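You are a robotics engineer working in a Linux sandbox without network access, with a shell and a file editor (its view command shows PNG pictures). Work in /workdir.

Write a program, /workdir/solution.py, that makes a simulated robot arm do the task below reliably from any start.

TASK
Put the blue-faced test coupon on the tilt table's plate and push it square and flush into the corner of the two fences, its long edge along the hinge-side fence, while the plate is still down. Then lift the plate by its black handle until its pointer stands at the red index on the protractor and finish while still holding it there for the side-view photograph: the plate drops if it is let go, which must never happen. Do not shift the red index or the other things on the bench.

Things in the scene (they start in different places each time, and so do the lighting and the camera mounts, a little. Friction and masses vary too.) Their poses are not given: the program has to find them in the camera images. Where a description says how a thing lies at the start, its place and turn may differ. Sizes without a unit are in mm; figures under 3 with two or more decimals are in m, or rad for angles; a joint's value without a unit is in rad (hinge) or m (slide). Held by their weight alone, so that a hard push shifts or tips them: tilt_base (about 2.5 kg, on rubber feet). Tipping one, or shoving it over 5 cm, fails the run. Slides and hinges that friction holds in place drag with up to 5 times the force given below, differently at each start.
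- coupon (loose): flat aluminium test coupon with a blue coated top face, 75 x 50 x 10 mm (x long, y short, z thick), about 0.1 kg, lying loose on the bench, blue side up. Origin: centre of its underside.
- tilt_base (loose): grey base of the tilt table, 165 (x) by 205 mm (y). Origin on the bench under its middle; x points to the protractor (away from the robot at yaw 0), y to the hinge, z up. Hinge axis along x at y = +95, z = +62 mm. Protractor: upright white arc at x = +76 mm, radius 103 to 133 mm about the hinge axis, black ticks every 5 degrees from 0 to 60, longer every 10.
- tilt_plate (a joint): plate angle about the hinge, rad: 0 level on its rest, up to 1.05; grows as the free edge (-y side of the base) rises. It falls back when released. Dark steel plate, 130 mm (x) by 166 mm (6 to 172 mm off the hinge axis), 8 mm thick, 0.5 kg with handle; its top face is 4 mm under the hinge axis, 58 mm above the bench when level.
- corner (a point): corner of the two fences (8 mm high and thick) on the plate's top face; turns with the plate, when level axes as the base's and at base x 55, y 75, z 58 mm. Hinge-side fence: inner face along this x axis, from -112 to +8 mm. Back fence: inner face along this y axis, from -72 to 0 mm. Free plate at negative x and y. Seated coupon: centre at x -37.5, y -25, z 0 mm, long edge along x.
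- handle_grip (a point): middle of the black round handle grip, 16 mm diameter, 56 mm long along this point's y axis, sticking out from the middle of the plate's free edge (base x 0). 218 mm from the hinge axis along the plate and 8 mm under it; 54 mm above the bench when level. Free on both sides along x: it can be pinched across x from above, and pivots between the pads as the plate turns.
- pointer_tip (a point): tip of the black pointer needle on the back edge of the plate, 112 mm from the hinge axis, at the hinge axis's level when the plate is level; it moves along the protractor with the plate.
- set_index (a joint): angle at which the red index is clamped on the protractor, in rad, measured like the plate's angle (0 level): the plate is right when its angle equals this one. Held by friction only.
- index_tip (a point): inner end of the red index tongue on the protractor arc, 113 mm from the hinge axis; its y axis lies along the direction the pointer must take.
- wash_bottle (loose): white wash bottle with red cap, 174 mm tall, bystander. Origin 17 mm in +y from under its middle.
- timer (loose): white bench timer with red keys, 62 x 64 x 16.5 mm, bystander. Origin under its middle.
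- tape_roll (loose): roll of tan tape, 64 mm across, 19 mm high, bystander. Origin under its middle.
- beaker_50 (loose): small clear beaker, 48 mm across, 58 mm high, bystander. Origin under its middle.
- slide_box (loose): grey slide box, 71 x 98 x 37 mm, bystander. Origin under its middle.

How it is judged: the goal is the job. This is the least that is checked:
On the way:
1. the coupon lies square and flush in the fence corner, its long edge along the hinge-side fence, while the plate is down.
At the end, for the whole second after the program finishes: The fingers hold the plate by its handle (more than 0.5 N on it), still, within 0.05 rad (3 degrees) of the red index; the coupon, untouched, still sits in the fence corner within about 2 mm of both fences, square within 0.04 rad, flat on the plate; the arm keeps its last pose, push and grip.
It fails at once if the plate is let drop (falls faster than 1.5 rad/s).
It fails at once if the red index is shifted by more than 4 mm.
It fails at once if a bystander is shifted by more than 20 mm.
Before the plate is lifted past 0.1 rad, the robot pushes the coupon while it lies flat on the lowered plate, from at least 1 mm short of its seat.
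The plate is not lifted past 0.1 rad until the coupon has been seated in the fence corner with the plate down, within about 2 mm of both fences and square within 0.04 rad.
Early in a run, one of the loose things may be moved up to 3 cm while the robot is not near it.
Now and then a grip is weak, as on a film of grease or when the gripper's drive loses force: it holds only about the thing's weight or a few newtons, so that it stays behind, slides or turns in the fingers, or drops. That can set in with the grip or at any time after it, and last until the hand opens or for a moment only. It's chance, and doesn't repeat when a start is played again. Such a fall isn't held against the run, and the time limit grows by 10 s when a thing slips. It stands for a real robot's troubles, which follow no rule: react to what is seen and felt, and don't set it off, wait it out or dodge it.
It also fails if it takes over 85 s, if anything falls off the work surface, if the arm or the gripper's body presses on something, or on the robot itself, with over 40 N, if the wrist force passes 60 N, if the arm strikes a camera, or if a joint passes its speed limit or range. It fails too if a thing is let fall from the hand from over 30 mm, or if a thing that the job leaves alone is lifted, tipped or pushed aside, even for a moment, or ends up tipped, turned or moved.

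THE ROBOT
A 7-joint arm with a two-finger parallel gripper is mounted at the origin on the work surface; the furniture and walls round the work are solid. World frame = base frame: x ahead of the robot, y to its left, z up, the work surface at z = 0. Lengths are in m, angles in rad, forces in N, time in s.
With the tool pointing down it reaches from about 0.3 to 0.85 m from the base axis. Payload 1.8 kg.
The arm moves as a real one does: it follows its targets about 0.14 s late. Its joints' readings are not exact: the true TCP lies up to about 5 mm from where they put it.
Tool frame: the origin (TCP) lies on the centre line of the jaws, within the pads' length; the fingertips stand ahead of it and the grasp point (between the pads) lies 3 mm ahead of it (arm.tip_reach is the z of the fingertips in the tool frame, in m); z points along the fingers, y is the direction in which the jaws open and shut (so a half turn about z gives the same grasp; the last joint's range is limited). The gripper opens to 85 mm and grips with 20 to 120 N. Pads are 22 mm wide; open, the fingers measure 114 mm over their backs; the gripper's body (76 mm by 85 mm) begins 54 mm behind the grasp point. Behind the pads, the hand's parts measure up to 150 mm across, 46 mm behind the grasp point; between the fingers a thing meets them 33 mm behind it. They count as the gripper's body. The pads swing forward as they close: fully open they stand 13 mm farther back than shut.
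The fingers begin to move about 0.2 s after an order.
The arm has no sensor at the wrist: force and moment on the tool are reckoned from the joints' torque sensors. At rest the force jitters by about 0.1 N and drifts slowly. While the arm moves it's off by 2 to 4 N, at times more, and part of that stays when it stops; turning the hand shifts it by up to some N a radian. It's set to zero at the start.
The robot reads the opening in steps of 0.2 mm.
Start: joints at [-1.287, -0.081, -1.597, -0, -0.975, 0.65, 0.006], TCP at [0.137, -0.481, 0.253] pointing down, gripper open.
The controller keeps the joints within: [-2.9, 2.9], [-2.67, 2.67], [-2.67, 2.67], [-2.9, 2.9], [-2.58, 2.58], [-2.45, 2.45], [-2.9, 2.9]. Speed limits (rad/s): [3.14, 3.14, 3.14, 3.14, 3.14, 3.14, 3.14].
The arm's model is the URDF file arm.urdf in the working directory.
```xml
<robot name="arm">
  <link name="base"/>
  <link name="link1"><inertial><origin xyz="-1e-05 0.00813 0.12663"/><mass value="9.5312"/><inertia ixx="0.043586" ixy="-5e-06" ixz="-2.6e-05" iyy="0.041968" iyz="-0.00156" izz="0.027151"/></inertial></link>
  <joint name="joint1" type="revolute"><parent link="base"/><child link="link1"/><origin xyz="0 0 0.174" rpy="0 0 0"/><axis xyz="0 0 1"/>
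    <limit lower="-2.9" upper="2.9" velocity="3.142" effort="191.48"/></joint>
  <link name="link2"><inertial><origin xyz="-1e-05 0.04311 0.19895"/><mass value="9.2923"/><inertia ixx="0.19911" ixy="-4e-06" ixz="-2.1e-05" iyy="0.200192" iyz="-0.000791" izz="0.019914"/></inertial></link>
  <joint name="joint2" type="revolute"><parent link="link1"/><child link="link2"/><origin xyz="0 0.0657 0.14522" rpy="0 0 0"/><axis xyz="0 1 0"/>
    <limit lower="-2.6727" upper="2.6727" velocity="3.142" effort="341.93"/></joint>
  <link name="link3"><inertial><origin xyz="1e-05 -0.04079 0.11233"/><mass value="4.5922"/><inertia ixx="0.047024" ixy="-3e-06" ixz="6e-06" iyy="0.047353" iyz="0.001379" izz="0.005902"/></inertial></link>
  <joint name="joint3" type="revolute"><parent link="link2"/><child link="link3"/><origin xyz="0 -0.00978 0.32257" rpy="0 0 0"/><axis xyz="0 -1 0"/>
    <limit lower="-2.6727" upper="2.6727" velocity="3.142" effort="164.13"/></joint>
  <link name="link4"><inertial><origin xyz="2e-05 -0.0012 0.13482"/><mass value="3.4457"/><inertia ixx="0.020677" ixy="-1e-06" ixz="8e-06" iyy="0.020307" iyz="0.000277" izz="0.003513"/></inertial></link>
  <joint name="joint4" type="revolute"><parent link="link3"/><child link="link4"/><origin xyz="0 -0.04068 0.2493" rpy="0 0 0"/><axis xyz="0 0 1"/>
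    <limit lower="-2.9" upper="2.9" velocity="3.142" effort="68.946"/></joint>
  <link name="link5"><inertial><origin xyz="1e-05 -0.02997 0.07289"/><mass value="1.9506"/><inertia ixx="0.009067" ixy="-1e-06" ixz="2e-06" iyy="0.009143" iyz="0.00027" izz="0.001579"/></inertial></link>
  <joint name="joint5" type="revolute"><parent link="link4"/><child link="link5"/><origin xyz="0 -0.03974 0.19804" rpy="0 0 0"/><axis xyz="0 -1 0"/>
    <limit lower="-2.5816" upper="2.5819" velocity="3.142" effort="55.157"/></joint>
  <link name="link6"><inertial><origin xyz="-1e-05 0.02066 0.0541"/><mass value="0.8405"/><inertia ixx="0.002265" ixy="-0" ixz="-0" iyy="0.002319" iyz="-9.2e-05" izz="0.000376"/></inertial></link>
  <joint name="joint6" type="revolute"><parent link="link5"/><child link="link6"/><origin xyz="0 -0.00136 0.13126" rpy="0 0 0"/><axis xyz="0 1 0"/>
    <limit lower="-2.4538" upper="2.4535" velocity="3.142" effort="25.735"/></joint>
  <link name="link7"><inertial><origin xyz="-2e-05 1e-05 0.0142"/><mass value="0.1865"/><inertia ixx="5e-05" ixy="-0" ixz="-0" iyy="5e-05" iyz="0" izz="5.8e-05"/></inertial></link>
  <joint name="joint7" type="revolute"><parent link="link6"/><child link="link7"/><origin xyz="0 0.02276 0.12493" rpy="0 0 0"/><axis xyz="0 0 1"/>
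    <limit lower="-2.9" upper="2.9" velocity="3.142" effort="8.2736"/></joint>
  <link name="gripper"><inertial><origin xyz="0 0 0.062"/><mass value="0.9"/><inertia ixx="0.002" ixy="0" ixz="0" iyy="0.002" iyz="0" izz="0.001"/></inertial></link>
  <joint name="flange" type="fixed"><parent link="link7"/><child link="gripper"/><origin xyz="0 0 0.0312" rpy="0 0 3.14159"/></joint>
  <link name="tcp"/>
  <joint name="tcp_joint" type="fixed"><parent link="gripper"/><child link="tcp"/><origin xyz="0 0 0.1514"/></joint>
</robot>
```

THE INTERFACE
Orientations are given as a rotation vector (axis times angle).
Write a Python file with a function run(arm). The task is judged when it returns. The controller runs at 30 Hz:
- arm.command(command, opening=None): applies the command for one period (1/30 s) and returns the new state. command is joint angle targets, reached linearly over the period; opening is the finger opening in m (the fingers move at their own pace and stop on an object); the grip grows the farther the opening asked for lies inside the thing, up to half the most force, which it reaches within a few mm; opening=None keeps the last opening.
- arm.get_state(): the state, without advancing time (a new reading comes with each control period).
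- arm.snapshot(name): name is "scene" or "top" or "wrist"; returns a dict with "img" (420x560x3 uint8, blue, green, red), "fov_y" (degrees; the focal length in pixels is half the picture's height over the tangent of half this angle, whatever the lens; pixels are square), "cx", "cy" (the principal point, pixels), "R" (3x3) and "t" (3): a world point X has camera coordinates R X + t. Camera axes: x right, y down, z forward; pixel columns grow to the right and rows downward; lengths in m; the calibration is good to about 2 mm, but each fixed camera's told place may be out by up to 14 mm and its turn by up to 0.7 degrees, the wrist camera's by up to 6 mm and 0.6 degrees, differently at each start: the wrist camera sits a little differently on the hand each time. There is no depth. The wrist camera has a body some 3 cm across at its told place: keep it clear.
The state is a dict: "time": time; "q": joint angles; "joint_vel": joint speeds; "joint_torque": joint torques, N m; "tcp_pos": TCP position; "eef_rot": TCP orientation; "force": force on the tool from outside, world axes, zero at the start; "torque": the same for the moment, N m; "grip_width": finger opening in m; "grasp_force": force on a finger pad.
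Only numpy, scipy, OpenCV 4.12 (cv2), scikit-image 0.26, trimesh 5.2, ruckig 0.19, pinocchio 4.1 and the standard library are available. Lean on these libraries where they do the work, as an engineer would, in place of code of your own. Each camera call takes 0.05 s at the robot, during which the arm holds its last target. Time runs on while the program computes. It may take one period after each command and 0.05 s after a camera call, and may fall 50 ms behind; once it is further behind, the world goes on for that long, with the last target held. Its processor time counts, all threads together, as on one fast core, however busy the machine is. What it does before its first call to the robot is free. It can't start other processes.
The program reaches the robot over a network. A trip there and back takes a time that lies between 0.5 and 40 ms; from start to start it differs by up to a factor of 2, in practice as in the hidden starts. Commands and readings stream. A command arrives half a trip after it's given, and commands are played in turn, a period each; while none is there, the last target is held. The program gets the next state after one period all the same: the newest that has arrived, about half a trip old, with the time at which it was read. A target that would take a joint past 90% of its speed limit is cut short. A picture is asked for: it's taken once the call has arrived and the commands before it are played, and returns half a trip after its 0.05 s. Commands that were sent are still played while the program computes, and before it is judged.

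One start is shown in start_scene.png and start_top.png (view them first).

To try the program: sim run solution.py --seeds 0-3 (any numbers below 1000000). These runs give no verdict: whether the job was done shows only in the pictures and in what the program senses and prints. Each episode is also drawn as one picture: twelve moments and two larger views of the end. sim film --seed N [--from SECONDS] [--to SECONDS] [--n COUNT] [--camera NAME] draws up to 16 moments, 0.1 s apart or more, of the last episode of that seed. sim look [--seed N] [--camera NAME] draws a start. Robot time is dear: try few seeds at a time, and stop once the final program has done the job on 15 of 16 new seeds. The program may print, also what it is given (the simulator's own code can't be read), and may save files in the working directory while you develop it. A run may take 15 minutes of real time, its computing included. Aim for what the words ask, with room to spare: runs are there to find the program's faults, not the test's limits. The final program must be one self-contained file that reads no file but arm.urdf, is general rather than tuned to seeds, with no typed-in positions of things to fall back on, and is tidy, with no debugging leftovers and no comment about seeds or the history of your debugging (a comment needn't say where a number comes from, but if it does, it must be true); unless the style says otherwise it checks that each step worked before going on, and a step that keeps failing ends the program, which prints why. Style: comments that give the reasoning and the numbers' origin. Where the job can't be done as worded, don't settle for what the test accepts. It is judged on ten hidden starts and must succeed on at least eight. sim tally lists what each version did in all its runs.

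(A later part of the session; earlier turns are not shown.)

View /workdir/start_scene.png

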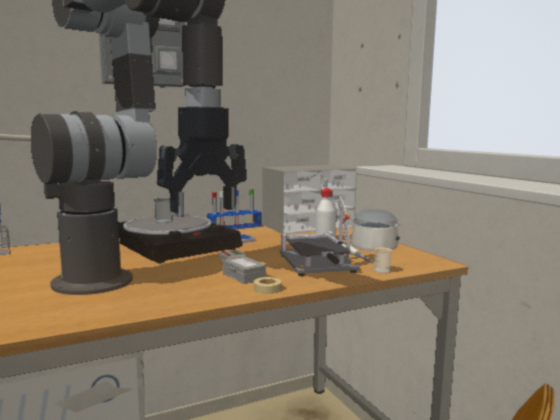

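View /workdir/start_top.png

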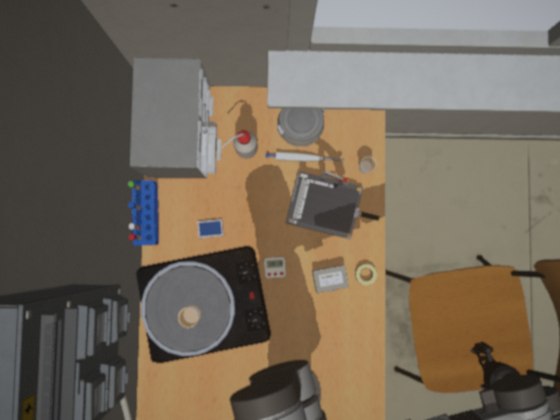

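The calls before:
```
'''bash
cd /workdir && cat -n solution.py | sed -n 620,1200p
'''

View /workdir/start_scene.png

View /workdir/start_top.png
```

```text
   620	                raise StepFailed("the hand ran into something")
   621	            if check:
   622	                check()
   623	
   624	    def feel(self, direction, distance):
   625	        """Creep on until something resists; returns the TCP's position there, or None.
   626	
   627	        The force error depends on which way the joints turn, so the zero is taken once the arm
   628	        is under way, in the first 5 mm.
   629	        """
   630	        direction = np.asarray(direction, float)
   631	        start, gone, readings = self.pose, 0.0, []
   632	        while gone < distance:
   633	            gone += DT * CREEP_SPEED
   634	            self.step(shifted(start, gone * direction))
   635	            readings.append(-self.state["force"] @ direction)
   636	            if len(readings) > 12:
   637	                resisted = np.mean(readings[-2:]) - np.median(readings[7:12]) > TOUCH_FORCE
   638	            else:
   639	                resisted = readings[-1] - readings[0] > 2 * TOUCH_FORCE
   640	            if resisted:
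   641	                contact = np.array(self.state["tcp_pos"])
   642	                # The target has run ahead of the arm; pull it back so the force stops growing.
   643	                self.step(shifted(start, ((contact - start[:3]) @ direction) * direction))
   644	                return contact
   645	        return None
   646	
   647	
   648	# ----------------------------------------------------------------------------------------- job
   649	
   650	Grasp = namedtuple("Grasp", "pose width opening room")
   651	DOWN = (0, 0, -1)
   652	
   653	
   654	class Job:
   655	    def __init__(self, arm):
   656	        self.arm = arm
   657	        self.robot = Robot(arm)
   658	        self.correction = np.eye(4)     # of the wrist camera's told pose
   659	        self.table = None               # the table's pose
   660	        self.index = None               # angle of the red index
   661	        self.coupon_at = None           # where the coupon is thought to be
   662	        self.clutter_from_above = None  # the tall things that the top camera saw
   663	        self.height_error = 0.0         # felt less nominal height of a surface
   664	        self.pushed = False             # the coupon counts as seated only once it has been pushed
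   665	        self.hand_angle = 0.0           # how far the hand has been carried round the hinge
   666	        self.sag = 0.0                  # how far the plate was last seen to hang below that
   667	        self.give = np.zeros(2)         # how far the hand has yielded along the plate's x and y
   668	        self.free_force = None          # force reading just before the handle was pinched
   669	
   670	    def say(self, text):
   671	        print(f"{self.robot.state['time']:5.1f} s  {text}")
   672	
   673	    # ---- looking
   674	
   675	    def pose_at(self, x, y, z, yaw=0.0, lean=0.0):
   676	        """Hand pose from one given in the table's frame, z being the height above the bench."""
   677	        return np.r_[apply(self.table, (x, y, PLATE_Z))[:2], z + self.height_error,
   678	                     yaw_of(self.table) + yaw, lean]
   679	
   680	    def travel(self, goal, opening=MAX_OPENING):
   681	        """Rise, cross above everything on the bench while the fingers move, and come down to the goal."""
   682	        robot = self.robot
   683	        ends = apply(np.linalg.inv(self.table), [robot.pose[:3], goal[:3]])
   684	        # Close round the table, only the protractor has to be cleared.
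   685	        height = SURVEY_Z if (abs(ends[:, :2] - [0, -0.06]) < [0.1, 0.15]).all() else TRAVEL_Z
   686	        robot.move(at_height(robot.pose, max(robot.pose[2], height)))
   687	        robot.opening = opening
   688	        # Leaning far while high up would stretch the arm out, so most of it waits for the descent.
   689	        robot.move(np.r_[goal[:2], max(goal[2], height), goal[3], min(goal[4], 0.3)])
   690	        robot.move(goal)
   691	
   692	    def look(self, settle=0.3):
   693	        self.robot.wait(settle)
   694	        return View(self.arm.snapshot("wrist"), self.correction)
   695	
   696	    def update_table(self, view):
   697	        """Follow a shift of the table; returns its full pose as this picture shows it."""
   698	        seen = fit_table(view, self.table)
   699	        if seen is None:
   700	            raise StepFailed("the table is not where it was")
   701	        change = np.linalg.inv(self.table) @ seen
   702	        self.table = self.table @ planar(*apply(change, (0, 0, PLATE_Z))[:2], yaw_of(change))
   703	        return seen
   704	
   705	    def survey(self):
   706	        """Find the table and the coupon, calibrate the wrist camera and read the index."""
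   707	        top = View(self.arm.snapshot("top"))
   708	        rough_table = table_from_above(top)
   709	        rough_coupon = blue_rectangle(top, np.eye(4), COUPON_HEIGHT)
   710	        if rough_table is None or rough_coupon is None:
   711	            raise JobFailed("the top camera does not show the table and the coupon")
   712	        self.table = rough_table
   713	        # A half turn of the hand separates the mount's error from the table's position; the
   714	        # leaning view faces the protractor.
   715	        stations = [(-0.06, -0.04, SURVEY_Z, -np.pi / 2, 0.0), (-0.07, -0.01, SURVEY_Z, 0.0, 0.45),
   716	                    (-0.02, -0.03, SURVEY_Z, np.pi / 2, 0.0)]
   717	        for _ in range(3):
   718	            views, tables = [], []
   719	            for station in stations:
   720	                self.robot.move(self.pose_at(*station))
   721	                view = self.look()
   722	                seen = fit_table(view, self.table)
   723	                if seen is not None:
   724	                    self.table = planar(*seen[:2, 3], yaw_of(seen))
   725	                    views.append(view)
   726	                    tables.append(seen)
   727	            stations.reverse()
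   728	            if len(views) < 3:
   729	                self.say("the table was missed in a view")
   730	                continue
   731	            correction, table, disagreement = calibrate(views, tables)
   732	            angles = [read_index(view, view.camera @ seen) for view, seen in zip(views, tables)]
   733	            angles = [angle for angle in angles if angle is not None]
   734	            if disagreement < 0.002 and len(angles) >= 2 and np.diff(np.sort(angles)).min() < 0.02:
   735	                self.correction, self.table, self.index = correction, table, np.median(angles)
   736	                # The top camera is as far out for everything else as it was for the table.
   737	                shift = (rough_table - table)[:3, 3] * [1, 1, 0]
   738	                self.coupon_at = rough_coupon[:3, 3] - shift
   739	                top.camera = top.camera @ rigid(shift)
   740	                self.clutter_from_above = ClutterMap(top, top.low, [
   741	                    box_corners(rigid(-shift) @ rough_coupon, FACE_BOX, 0.008), *self.table_outline(0.012)])
   742	                self.say(f"index at {self.index:.3f} rad (views: {np.round(angles, 3)}); "
   743	                         f"views agree to {1000 * disagreement:.1f} mm")
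   744	                return
   745	            self.say(f"the views disagree by {1000 * disagreement:.1f} mm; index {np.round(angles, 3)}")
   746	        raise JobFailed("the table could not be measured")
   747	
   748	    def find_coupon(self):
   749	        """Look where the coupon should be, then round about.
   750	
   751	        Returns its face in the table's frame, whether it lies flat, and the picture.
   752	        """
   753	        if over_plate(apply(np.linalg.inv(self.table), self.coupon_at)):
   754	            # Straight down on the fence corner, and measured against the fences in this picture.
   755	            self.travel(self.pose_at(-0.045, 0.0, 0.18, 0.0, PLATE_LEAN))
   756	            view = self.look()
   757	            found = fit_coupon(view, self.update_table(view))
   758	            if found:
   759	                return *found, view
   760	        for shift in ((0, 0), (0, -0.10), (-0.10, 0), (0.08, 0), (0, 0.08)):
   761	            # The camera is over the spot and the fingers are on the table's side of the picture.
   762	            self.travel(np.r_[self.coupon_at[:2] + shift + [0.02, -0.06], TRAVEL_Z, np.pi / 2, 0.2])
   763	            view = self.look()
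   764	            found = fit_coupon(view, self.table)
   765	            if found:
   766	                return *found, view
   767	        raise JobFailed("the coupon's blue face is nowhere to be seen")
   768	
   769	    # ---- carrying the coupon
   770	
   771	    def table_outline(self, margin):
   772	        return [box_corners(self.table, box, margin) for box in (BASE_BOX, *RAISED_BOXES)]
   773	
   774	    def clearance(self, view, face):
   775	        """A function giving the least room round the hand on its way down to a pose at the coupon."""
   776	        coupon = box_corners(self.table @ face, FACE_BOX, 0.003)
   777	        low_clutter = ClutterMap(view, view.bench, [coupon])
   778	        high_clutter = ClutterMap(view, view.low, [coupon, *self.table_outline(0.004)])
   779	
   780	        def to_table(centres):
   781	            local = apply(np.linalg.inv(self.table), centres)
   782	            return np.min([box_distance(local, box) for box in RAISED_BOXES], axis=0)
   783	
   784	        def room(pose, opening):
   785	            balls = finger_balls(opening)
   786	            centres = apply(hand_frame(pose), balls[:, :3])
   787	            low = to_table(centres)
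   788	            if not over_plate(face[:3, 3]):
   789	                low = np.fmin(low, low_clutter.distance(centres))
   790	            # Seen from the wrist, things far off lie behind the high parts, so the top view has its
   791	            # say as well: a place is free if either camera sees something low through it.
   792	            centres = apply(hand_frame(pose), HIGH_BALLS[:, :3]) + np.outer([0, 0.04, 0.08, 0.13], [0, 0, 1])[:, None]
   793	            centres[..., 2] = np.minimum(centres[..., 2], TALLEST)
   794	            seen = np.fmax(high_clutter.distance(centres), self.clutter_from_above.distance(centres))
   795	            high = np.fmin(to_table(centres), seen)
   796	            return min((low - balls[:, 3]).min(), (high - HIGH_BALLS[:, 3]).min())
   797	
   798	        return room
   799	
   800	    def choose_grasp(self, face, room):
   801	        """The pinch of the coupon, out of four, that leaves the hand the most room."""
   802	        world = self.table @ face
   803	        bearing = np.arctan2(world[1, 3], world[0, 3])
   804	        options = []
   805	        for quarter in range(4):
   806	            turn = wrap(yaw_of(world) + quarter * np.pi / 2 - bearing)
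   807	            if abs(turn) > WRIST_RANGE:
   808	                continue
   809	            width, lean = (COUPON[0], 0.0) if quarter % 2 else (COUPON[1], PLATE_LEAN)
   810	            opening = min(width + 0.012, MAX_OPENING)
   811	            depth = self.robot.tip_depth(opening, lean)
   812	            pose = np.r_[world[:2, 3], face[2, 3] - COUPON_HEIGHT + depth, bearing + turn, lean]
   813	            # Centre the pads, not the TCP, on the coupon.
   814	            pose[:2] -= (depth - COUPON_HEIGHT / 2) * np.tan(lean) * np.array([np.cos(pose[3]), np.sin(pose[3])])
   815	            spare = room(pose, opening)
   816	            # Room beyond 20 mm is worth nothing; then the wrist turns as little as it can.
   817	            options.append((min(spare, 0.02) - 0.001 * abs(turn), Grasp(pose, width, opening, spare)))
   818	        return max(options, key=lambda option: option[0])[1]
   819	
   820	    def make_room(self, face, room):
   821	        """Slide a hemmed-in coupon, with the fingertips on top of it, to where it can be pinched."""
   822	        robot = self.robot
   823	        shifts = [radius * np.array([np.cos(way), np.sin(way), 0])
   824	                  for radius in (0.02, 0.035, 0.05) for way in np.arange(12) * np.pi / 6]
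   825	        if over_plate(face[:3, 3]):
   826	            shifts = [np.r_[LAY_DOWN - face[:2, 3], 0]]
   827	        shift = max(shifts, key=lambda shift: min(self.choose_grasp(rigid(shift) @ face, room).room, 0.02)
   828	                    - 0.1 * np.linalg.norm(shift))
   829	        opening = 0.016     # two fingertips a little apart keep the coupon from turning
   830	        start = (self.table @ face)[:3, 3]
   831	        bearing = np.arctan2(start[1], start[0])
   832	        shift = self.table[:3, :3] @ shift * [1, 1, 0]
   833	
   834	        def spare(pose):
   835	            return min(room(pose, opening), room(shifted(pose, shift), opening), 0.012)
   836	
   837	        def pressing(along, turn, lean):
   838	            """Hand pose with the pads' lowest corners on the coupon's long axis."""
   839	            ahead = self.arm.tip_reach * np.sin(lean) - PAD_HALF_WIDTH * np.cos(lean) * np.sign(lean)
   840	            spot = apply(self.table @ face, (along, 0, 0)) - ahead * planar(0, 0, bearing + turn)[:3, 0]
   841	            return np.r_[spot[:2], face[2, 3] + robot.tip_depth(opening, lean), bearing + turn, lean]
   842	
   843	        # Upright on its middle if there is room; otherwise toward an end, or leaning away from the
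   844	        # obstacle. At 0.6 rad no part of the hand, camera included, is ahead of the fingertips.
   845	        pose = max((pressing(along, turn, lean) for lean in (0.0, 0.3, 0.6) for along in (0.0, -0.015, 0.015)
   846	                    for turn in sorted(np.linspace(-2.6, 2.6, 17), key=abs)), key=spare)
   847	        if spare(pose) < -0.005:        # the balls are drawn generously, and the descent is guarded
   848	            raise JobFailed("there is no room for the hand at the coupon")
   849	        self.travel(shifted(pose, (0, 0, 0.06)), opening)
   850	        self.touch_down(pose, "the coupon")
   851	        robot.move(shifted(robot.pose, shift), speed=0.04)
   852	        robot.wait(0.2)
   853	        self.coupon_at = start + shift
   854	        self.say(f"coupon slid {1000 * np.linalg.norm(shift):.0f} mm to make room for the hand")
   855	
   856	    def touch_down(self, pose, what):
   857	        """Lower the hand onto a surface it would nominally meet at `pose`; returns how much higher it was."""
   858	        expected = pose[2] + self.height_error
   859	        margin = 0.008 if self.height_error else 0.012      # smaller once a surface has been felt
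   860	        self.robot.move(at_height(pose, expected + margin), speed=0.2)
   861	        self.robot.wait(0.25)
   862	        contact = self.robot.feel(DOWN, 2 * margin)
   863	        if contact is None:
   864	            raise StepFailed(f"{what} was not felt")
   865	        return contact[2] - pose[2]
   866	
   867	    def pick(self, face, grasp):
   868	        """Pinch the coupon; returns the TCP's height above the coupon's underside."""
   869	        robot = self.robot
   870	        self.travel(shifted(grasp.pose, (0, 0, 0.09)), grasp.opening)
   871	        # A last look from close by, in case the coupon has been moved meanwhile.
   872	        found = fit_coupon(self.look(), self.table)
   873	        if found is None:
   874	            raise StepFailed("the coupon is not under the hand")
   875	        change = np.linalg.inv(face) @ found[0]
   876	        if np.linalg.norm(change[:2, 3]) > 0.008:
   877	            self.coupon_at = (self.table @ found[0])[:3, 3]
   878	            raise StepFailed("the coupon has moved")
   879	        pose = shifted(grasp.pose, (self.table @ found[0] - self.table @ face)[:3, 3] * [1, 1, 0])
   880	        pose[3] += wrap(yaw_of(change), np.pi)
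   881	        robot.move(shifted(pose, (0, 0, 0.07)))
   882	        error = self.touch_down(pose, "the surface under the coupon")
   883	        if error > 0.007:
   884	            raise StepFailed("a finger came down on top of something")
   885	        self.height_error = error
   886	        # The pads swing down as they close. The joints stick for the first 5 mm of a reversal
   887	        # (measured), so raising the target only eases the arm, and the pads lift it the rest.
   888	        height = robot.tip_depth(grasp.width, pose[4])
   889	        robot.move(at_height(pose, face[2, 3] - COUPON_HEIGHT + error + height + 0.003))
   890	        robot.set_opening(grasp.width - SQUEEZE, ramp=0.5)
   891	        robot.check_grip(grasp.width, "the coupon")
   892	        return height
   893	
   894	    def lay_on_plate(self, face, grasp):
   895	        """Carry the coupon to the plate and lay it down, long edge along the hinge."""
   896	        robot = self.robot
   897	        height = self.pick(face, grasp)
   898	
   899	        def check():
   900	            if not robot.holds(grasp.width):
   901	                raise StepFailed("the coupon slipped from the fingers")
   902	            self.coupon_at = robot.state["tcp_pos"] * np.array([1, 1, 0])
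   903	
   904	        yaw = 0.0
   905	        if grasp.width == COUPON[0]:
   906	            yaw = np.copysign(np.pi / 2, robot.pose[3] - yaw_of(self.table))
   907	        # Carried low, 25 mm over the hinge, so that a slip is a short fall. The hand comes in along
   908	        # the plate's near side, away from the protractor, and turns only once it is clear of the clutter.
   909	        carry = 0.100 + height
   910	        robot.move(at_height(robot.pose, carry + self.height_error), speed=0.13, check=check)
   911	        if not over_plate(face[:3, 3]):
   912	            entry = self.pose_at(-0.045, np.clip(face[1, 3], -0.13, 0.13), carry)
   913	            robot.move(np.r_[entry[:3], robot.pose[3:]], check=check)
   914	        robot.move(self.pose_at(-0.035, LAY_DOWN[1], carry + 0.02, yaw, grasp.pose[4]), check=check)
   915	        with suppress(StepFailed):      # the coupon may hide too much; the earlier fit then stands
   916	            self.update_table(self.look())
   917	        x = LAY_DOWN[0] - (height - COUPON_HEIGHT / 2) * np.tan(grasp.pose[4])
   918	        pose = at_height(self.pose_at(x, LAY_DOWN[1], 0, yaw, grasp.pose[4]), PLATE_Z + height)
   919	        robot.move(shifted(pose, (0, 0, 0.035)), check=check)
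   920	        error = self.touch_down(pose, "the plate")
   921	        if abs(error - self.height_error) < 0.003:      # otherwise the coupon sat askew in the fingers
   922	            self.height_error = error
   923	        robot.set_opening(grasp.opening)
   924	        self.say("coupon laid on the plate")
   925	
   926	    # ---- seating the coupon
   927	
   928	    @staticmethod
   929	    def seat_errors(face):
   930	        """The coupon's gaps to the back and the hinge-side fence, and how far it is off square."""
   931	        return CORNER - COUPON / 2 - face[:2, 3], wrap(yaw_of(face), np.pi)
   932	
   933	    def push(self, face):
   934	        """Push the coupon into the corner, one pad's front edge on each of its two free sides.
   935	
   936	        The pads meet the middles of the sides, so that neither push turns the coupon. They herd
   937	        it to just short of its seat, and then each pushes alone until its fence is felt.
   938	        """
   939	        robot = self.robot
   940	        robot.opening = np.linalg.norm(COUPON) / 2
   941	        heading = np.arctan2(*COUPON)
   942	        offset = -COUPON / 4 - PAD_HALF_WIDTH * np.array([np.cos(heading), np.sin(heading)])
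   943	        z = PLATE_Z + 0.0045 + robot.tip_depth(robot.opening, 0)    # about half way up its sides
   944	        short = 0.007       # covers the arm's error and the 5 mm in which the force is zeroed
   945	
   946	        def behind(centre, skew):
   947	            x, y, _ = apply(planar(*centre, skew), np.r_[offset - short, 0])
   948	            return self.pose_at(x, y, z, heading + skew)
   949	
   950	        start = behind(face[:2, 3], self.seat_errors(face)[1])
   951	        robot.move(shifted(start, (0, 0, 0.02)), speed=0.3)
   952	        robot.wait(0.1)
   953	        robot.move(start, speed=0.06)
   954	        robot.wait(0.15)
   955	        before = robot.state["force"]
   956	
   957	        def check():
   958	            if np.linalg.norm(robot.state["force"] - before) > 3 * TOUCH_FORCE:
   959	                raise StepFailed("the coupon stuck on its way to the corner")
   960	
   961	        robot.move(behind(CORNER - COUPON / 2, 0.0), speed=0.04, check=check)
   962	        self.pushed = True
   963	        # The hinge-side fence comes last: it is the longer contact and squares the coupon best.
   964	        # That push slants toward the back fence, so the pad's friction keeps the coupon on it.
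   965	        for way in (0.0, np.pi / 2 - 0.35):
   966	            direction = planar(0, 0, yaw_of(self.table) + way)[:3, 0]
   967	            robot.wait(0.15)
   968	            if robot.feel(direction, 2 * short + 0.002) is None:
   969	                raise StepFailed("the push met no fence")
   970	            robot.move(shifted(robot.pose, -0.005 * direction))
   971	        robot.wait(0.15)
   972	        robot.move(shifted(robot.pose, (0, 0, 0.015)), speed=0.06)
   973	
   974	    def seat_coupon(self):
   975	        """Bring the coupon into the corner, deciding each time by what the camera sees."""
   976	        for _ in range(7):
   977	            face, flat, view = self.find_coupon()
   978	            self.coupon_at = (self.table @ face)[:3, 3]
   979	            gaps, skew = self.seat_errors(face)
   980	            # It can be pushed if it lies flat before both fences and they will square it.
   981	            if not (face[2, 3] > PLATE_Z and flat and abs(skew) < 0.4 and -0.002 < gaps.min() and gaps.max() < 0.07):
   982	                room = self.clearance(view, face)
   983	                grasp = self.choose_grasp(face, room)
   984	                if grasp.room < LEAST_ROOM:
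   985	                    self.make_room(face, room)
   986	                else:
   987	                    self.lay_on_plate(face, grasp)
   988	                continue
   989	            self.say(f"coupon's gaps {np.round(1000 * gaps, 1)} mm, {skew:.3f} rad off square")
   990	            if self.pushed and gaps.max() < SEAT_GAP and abs(skew) < SEAT_YAW:
   991	                return
   992	            self.push(face)
   993	        raise JobFailed("the coupon would not seat")
   994	
   995	    # ---- lifting the plate
   996	
   997	    def handle_pose(self, angle):
   998	        """Hand pose on the handle. The hand turns with the plate, so nothing has to slide."""
   999	        point = apply(tilted(angle), HANDLE + np.r_[self.give, 0])
  1000	        pose = self.pose_at(*point, np.pi / 2, HANDLE_LEAN - angle)
  1001	        return shifted(pose, -GRASP_DEPTH * hand_frame(pose)[:3, 2])
  1002	
  1003	    def grip_handle(self):
  1004	        robot = self.robot
  1005	        back = -hand_frame(self.handle_pose(0))[:3, 2]
  1006	        self.travel(shifted(self.handle_pose(0), 0.07 * back), 0.045)
  1007	        self.update_table(self.look())
  1008	        robot.move(shifted(self.handle_pose(0), 0.04 * back))
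  1009	        robot.move(self.handle_pose(0), speed=0.1)
  1010	        robot.wait(0.2)
  1011	        self.free_force = robot.state["force"]
  1012	        robot.set_opening(HANDLE_WIDTH - SQUEEZE)
  1013	        self.check_handle()
  1014	
  1015	    def check_handle(self):
  1016	        self.robot.check_grip(HANDLE_WIDTH, "the handle")
  1017	
  1018	    def follow_arc(self, angle):
  1019	        """One period on the handle's arc, yielding to any force that fights the hinge.
  1020	
  1021	        A hinge 2 mm from where it is thought to be loads this stiff arm with 10 N, and not much
  1022	        more would shift the table. The first 4 N may be the force's own error and are ignored.
  1023	        """
  1024	        load = (self.robot.state["force"] - self.free_force) @ (self.table @ tilted(angle))[:3, :2]
  1025	        self.give = np.clip(self.give + DT * YIELD_RATE * (load - load.clip(-4, 4)), -0.008, 0.008)
  1026	        self.hand_angle = angle
  1027	        self.robot.step(self.handle_pose(angle))
  1028	
  1029	    def swing(self, angle):
  1030	        """Carry the hand on round the hinge by this angle and let it settle, minding the grip."""
  1031	        path = profile([self.hand_angle], [self.hand_angle + angle], [0.4], [1.5])
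  1032	        for (angle,) in path + path[-1:] * 12:
  1033	            self.follow_arc(angle)
  1034	            self.check_handle()
  1035	
  1036	    def lower_plate(self):
  1037	        """Set the plate back on its rest, by feel, so that the fingers can be opened."""
  1038	        robot = self.robot
  1039	        before = robot.state["force"][2]
  1040	        # Quickly to 0.04 rad, unless the handle has slid and the rest is met sooner.
  1041	        for (angle,) in profile([self.hand_angle], [min(self.hand_angle, self.sag + 0.04)], [0.5], [2.0]):
  1042	            self.follow_arc(angle)
  1043	            if not robot.holds(HANDLE_WIDTH) or robot.state["force"][2] - before > 3 * TOUCH_FORCE:
  1044	                return
  1045	        robot.feel(DOWN, (self.hand_angle + 0.02) * (HINGE[1] - HANDLE[1]))
  1046	
  1047	    def see_plate(self, settle):
  1048	        """Returns a picture, the held plate's pose in it, and the angle left to the index."""
  1049	        view = self.look(settle)
  1050	        seen = fit_raised_plate(view, self.table, self.hand_angle)
  1051	        if seen is None:
  1052	            raise StepFailed("the plate is not in the fingers where it should be")
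  1053	        plate, angle = seen
  1054	        self.sag = max(self.hand_angle - angle, 0.0)
  1055	        # Reading the tongue against the plate itself leaves the arm's errors out.
  1056	        to_go = read_index(view, plate)
  1057	        if to_go is None or abs(to_go - (self.index - angle)) > 0.05:
  1058	            to_go = self.index - angle
  1059	        return view, plate, to_go
  1060	
  1061	    def raise_to_index(self):
  1062	        """Raise the plate in stages, checking by camera after each that it has come along."""
  1063	        to_go, pinched_at = self.index, None
  1064	        for _ in range(12):
  1065	            resting = abs(to_go) <= ANGLE_TOLERANCE
  1066	            if not resting:
  1067	                # A low first stage tests the grip while a fall would be under 20 mm.
  1068	                self.swing(min(to_go, 0.3 if self.hand_angle else 0.08))
  1069	            before = to_go
  1070	            view, plate, to_go = self.see_plate(0.7 if resting else 0.1)
  1071	            if pinched_at is None:
  1072	                pinched_at = apply(plate, HANDLE)
  1073	            slide = np.linalg.norm(apply(plate, HANDLE) - pinched_at)
  1074	            self.say(f"{to_go:+.3f} rad to the index; the handle has moved {1000 * slide:.1f} mm in the fingers")
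  1075	            # The arm's own slack lets the plate hang about 0.02 rad low (measured), and 6 mm is
  1076	            # a third of the way off the pads.
  1077	            if self.sag > 0.05 or slide > 0.006:
  1078	                raise StepFailed("the handle slid in the fingers")
  1079	            self.check_handle()
  1080	            # Done when it is seen at the index twice running, without creeping in between.
  1081	            if resting and abs(to_go) <= ANGLE_TOLERANCE and abs(to_go - before) < 0.004:
  1082	                if not still_seated(view, plate):
  1083	                    raise StepFailed("the coupon has left its seat")
  1084	                return
  1085	        raise StepFailed("the plate would not stay at the index")
  1086	
  1087	    def lift_plate(self):
  1088	        self.hand_angle, self.sag, self.give = 0.0, 0.0, np.zeros(2)
  1089	        self.grip_handle()
  1090	        try:
  1091	            self.raise_to_index()
  1092	        except StepFailed:
  1093	            if self.robot.holds(HANDLE_WIDTH):
  1094	                self.lower_plate()
  1095	            raise
  1096	
  1097	    # ---- the whole job
  1098	
  1099	    def let_go(self):
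  1100	        """Open the fingers a little after a failed step and back out along them."""
  1101	        robot = self.robot
  1102	        if any(map(robot.holds, COUPON)) and robot.state["grasp_force"] > FIRM_GRIP:
  1103	            robot.feel(DOWN, robot.pose[2])     # the coupon is set down, not dropped
  1104	        robot.set_opening(min(max(robot.state["grip_width"] + 0.014, 0.045), MAX_OPENING))
  1105	        if robot.pose[2] < TRAVEL_Z:
  1106	            robot.move(shifted(robot.pose, -0.04 * hand_frame(robot.pose)[:3, 2]), speed=0.15)
  1107	
  1108	    def run(self):
  1109	        self.survey()
  1110	        for _ in range(5):
  1111	            try:
  1112	                self.seat_coupon()
  1113	                self.lift_plate()
  1114	                self.say("holding the plate at the index")
  1115	                return
  1116	            except StepFailed as failure:
  1117	                self.say(f"starting over: {failure}")
  1118	                self.let_go()
  1119	        raise JobFailed("too many steps failed")
  1120	
  1121	
  1122	def run(arm):
  1123	    try:
  1124	        Job(arm).run()
  1125	    except JobFailed as failure:
  1126	        print(f"Stopped: {failure}.")
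```

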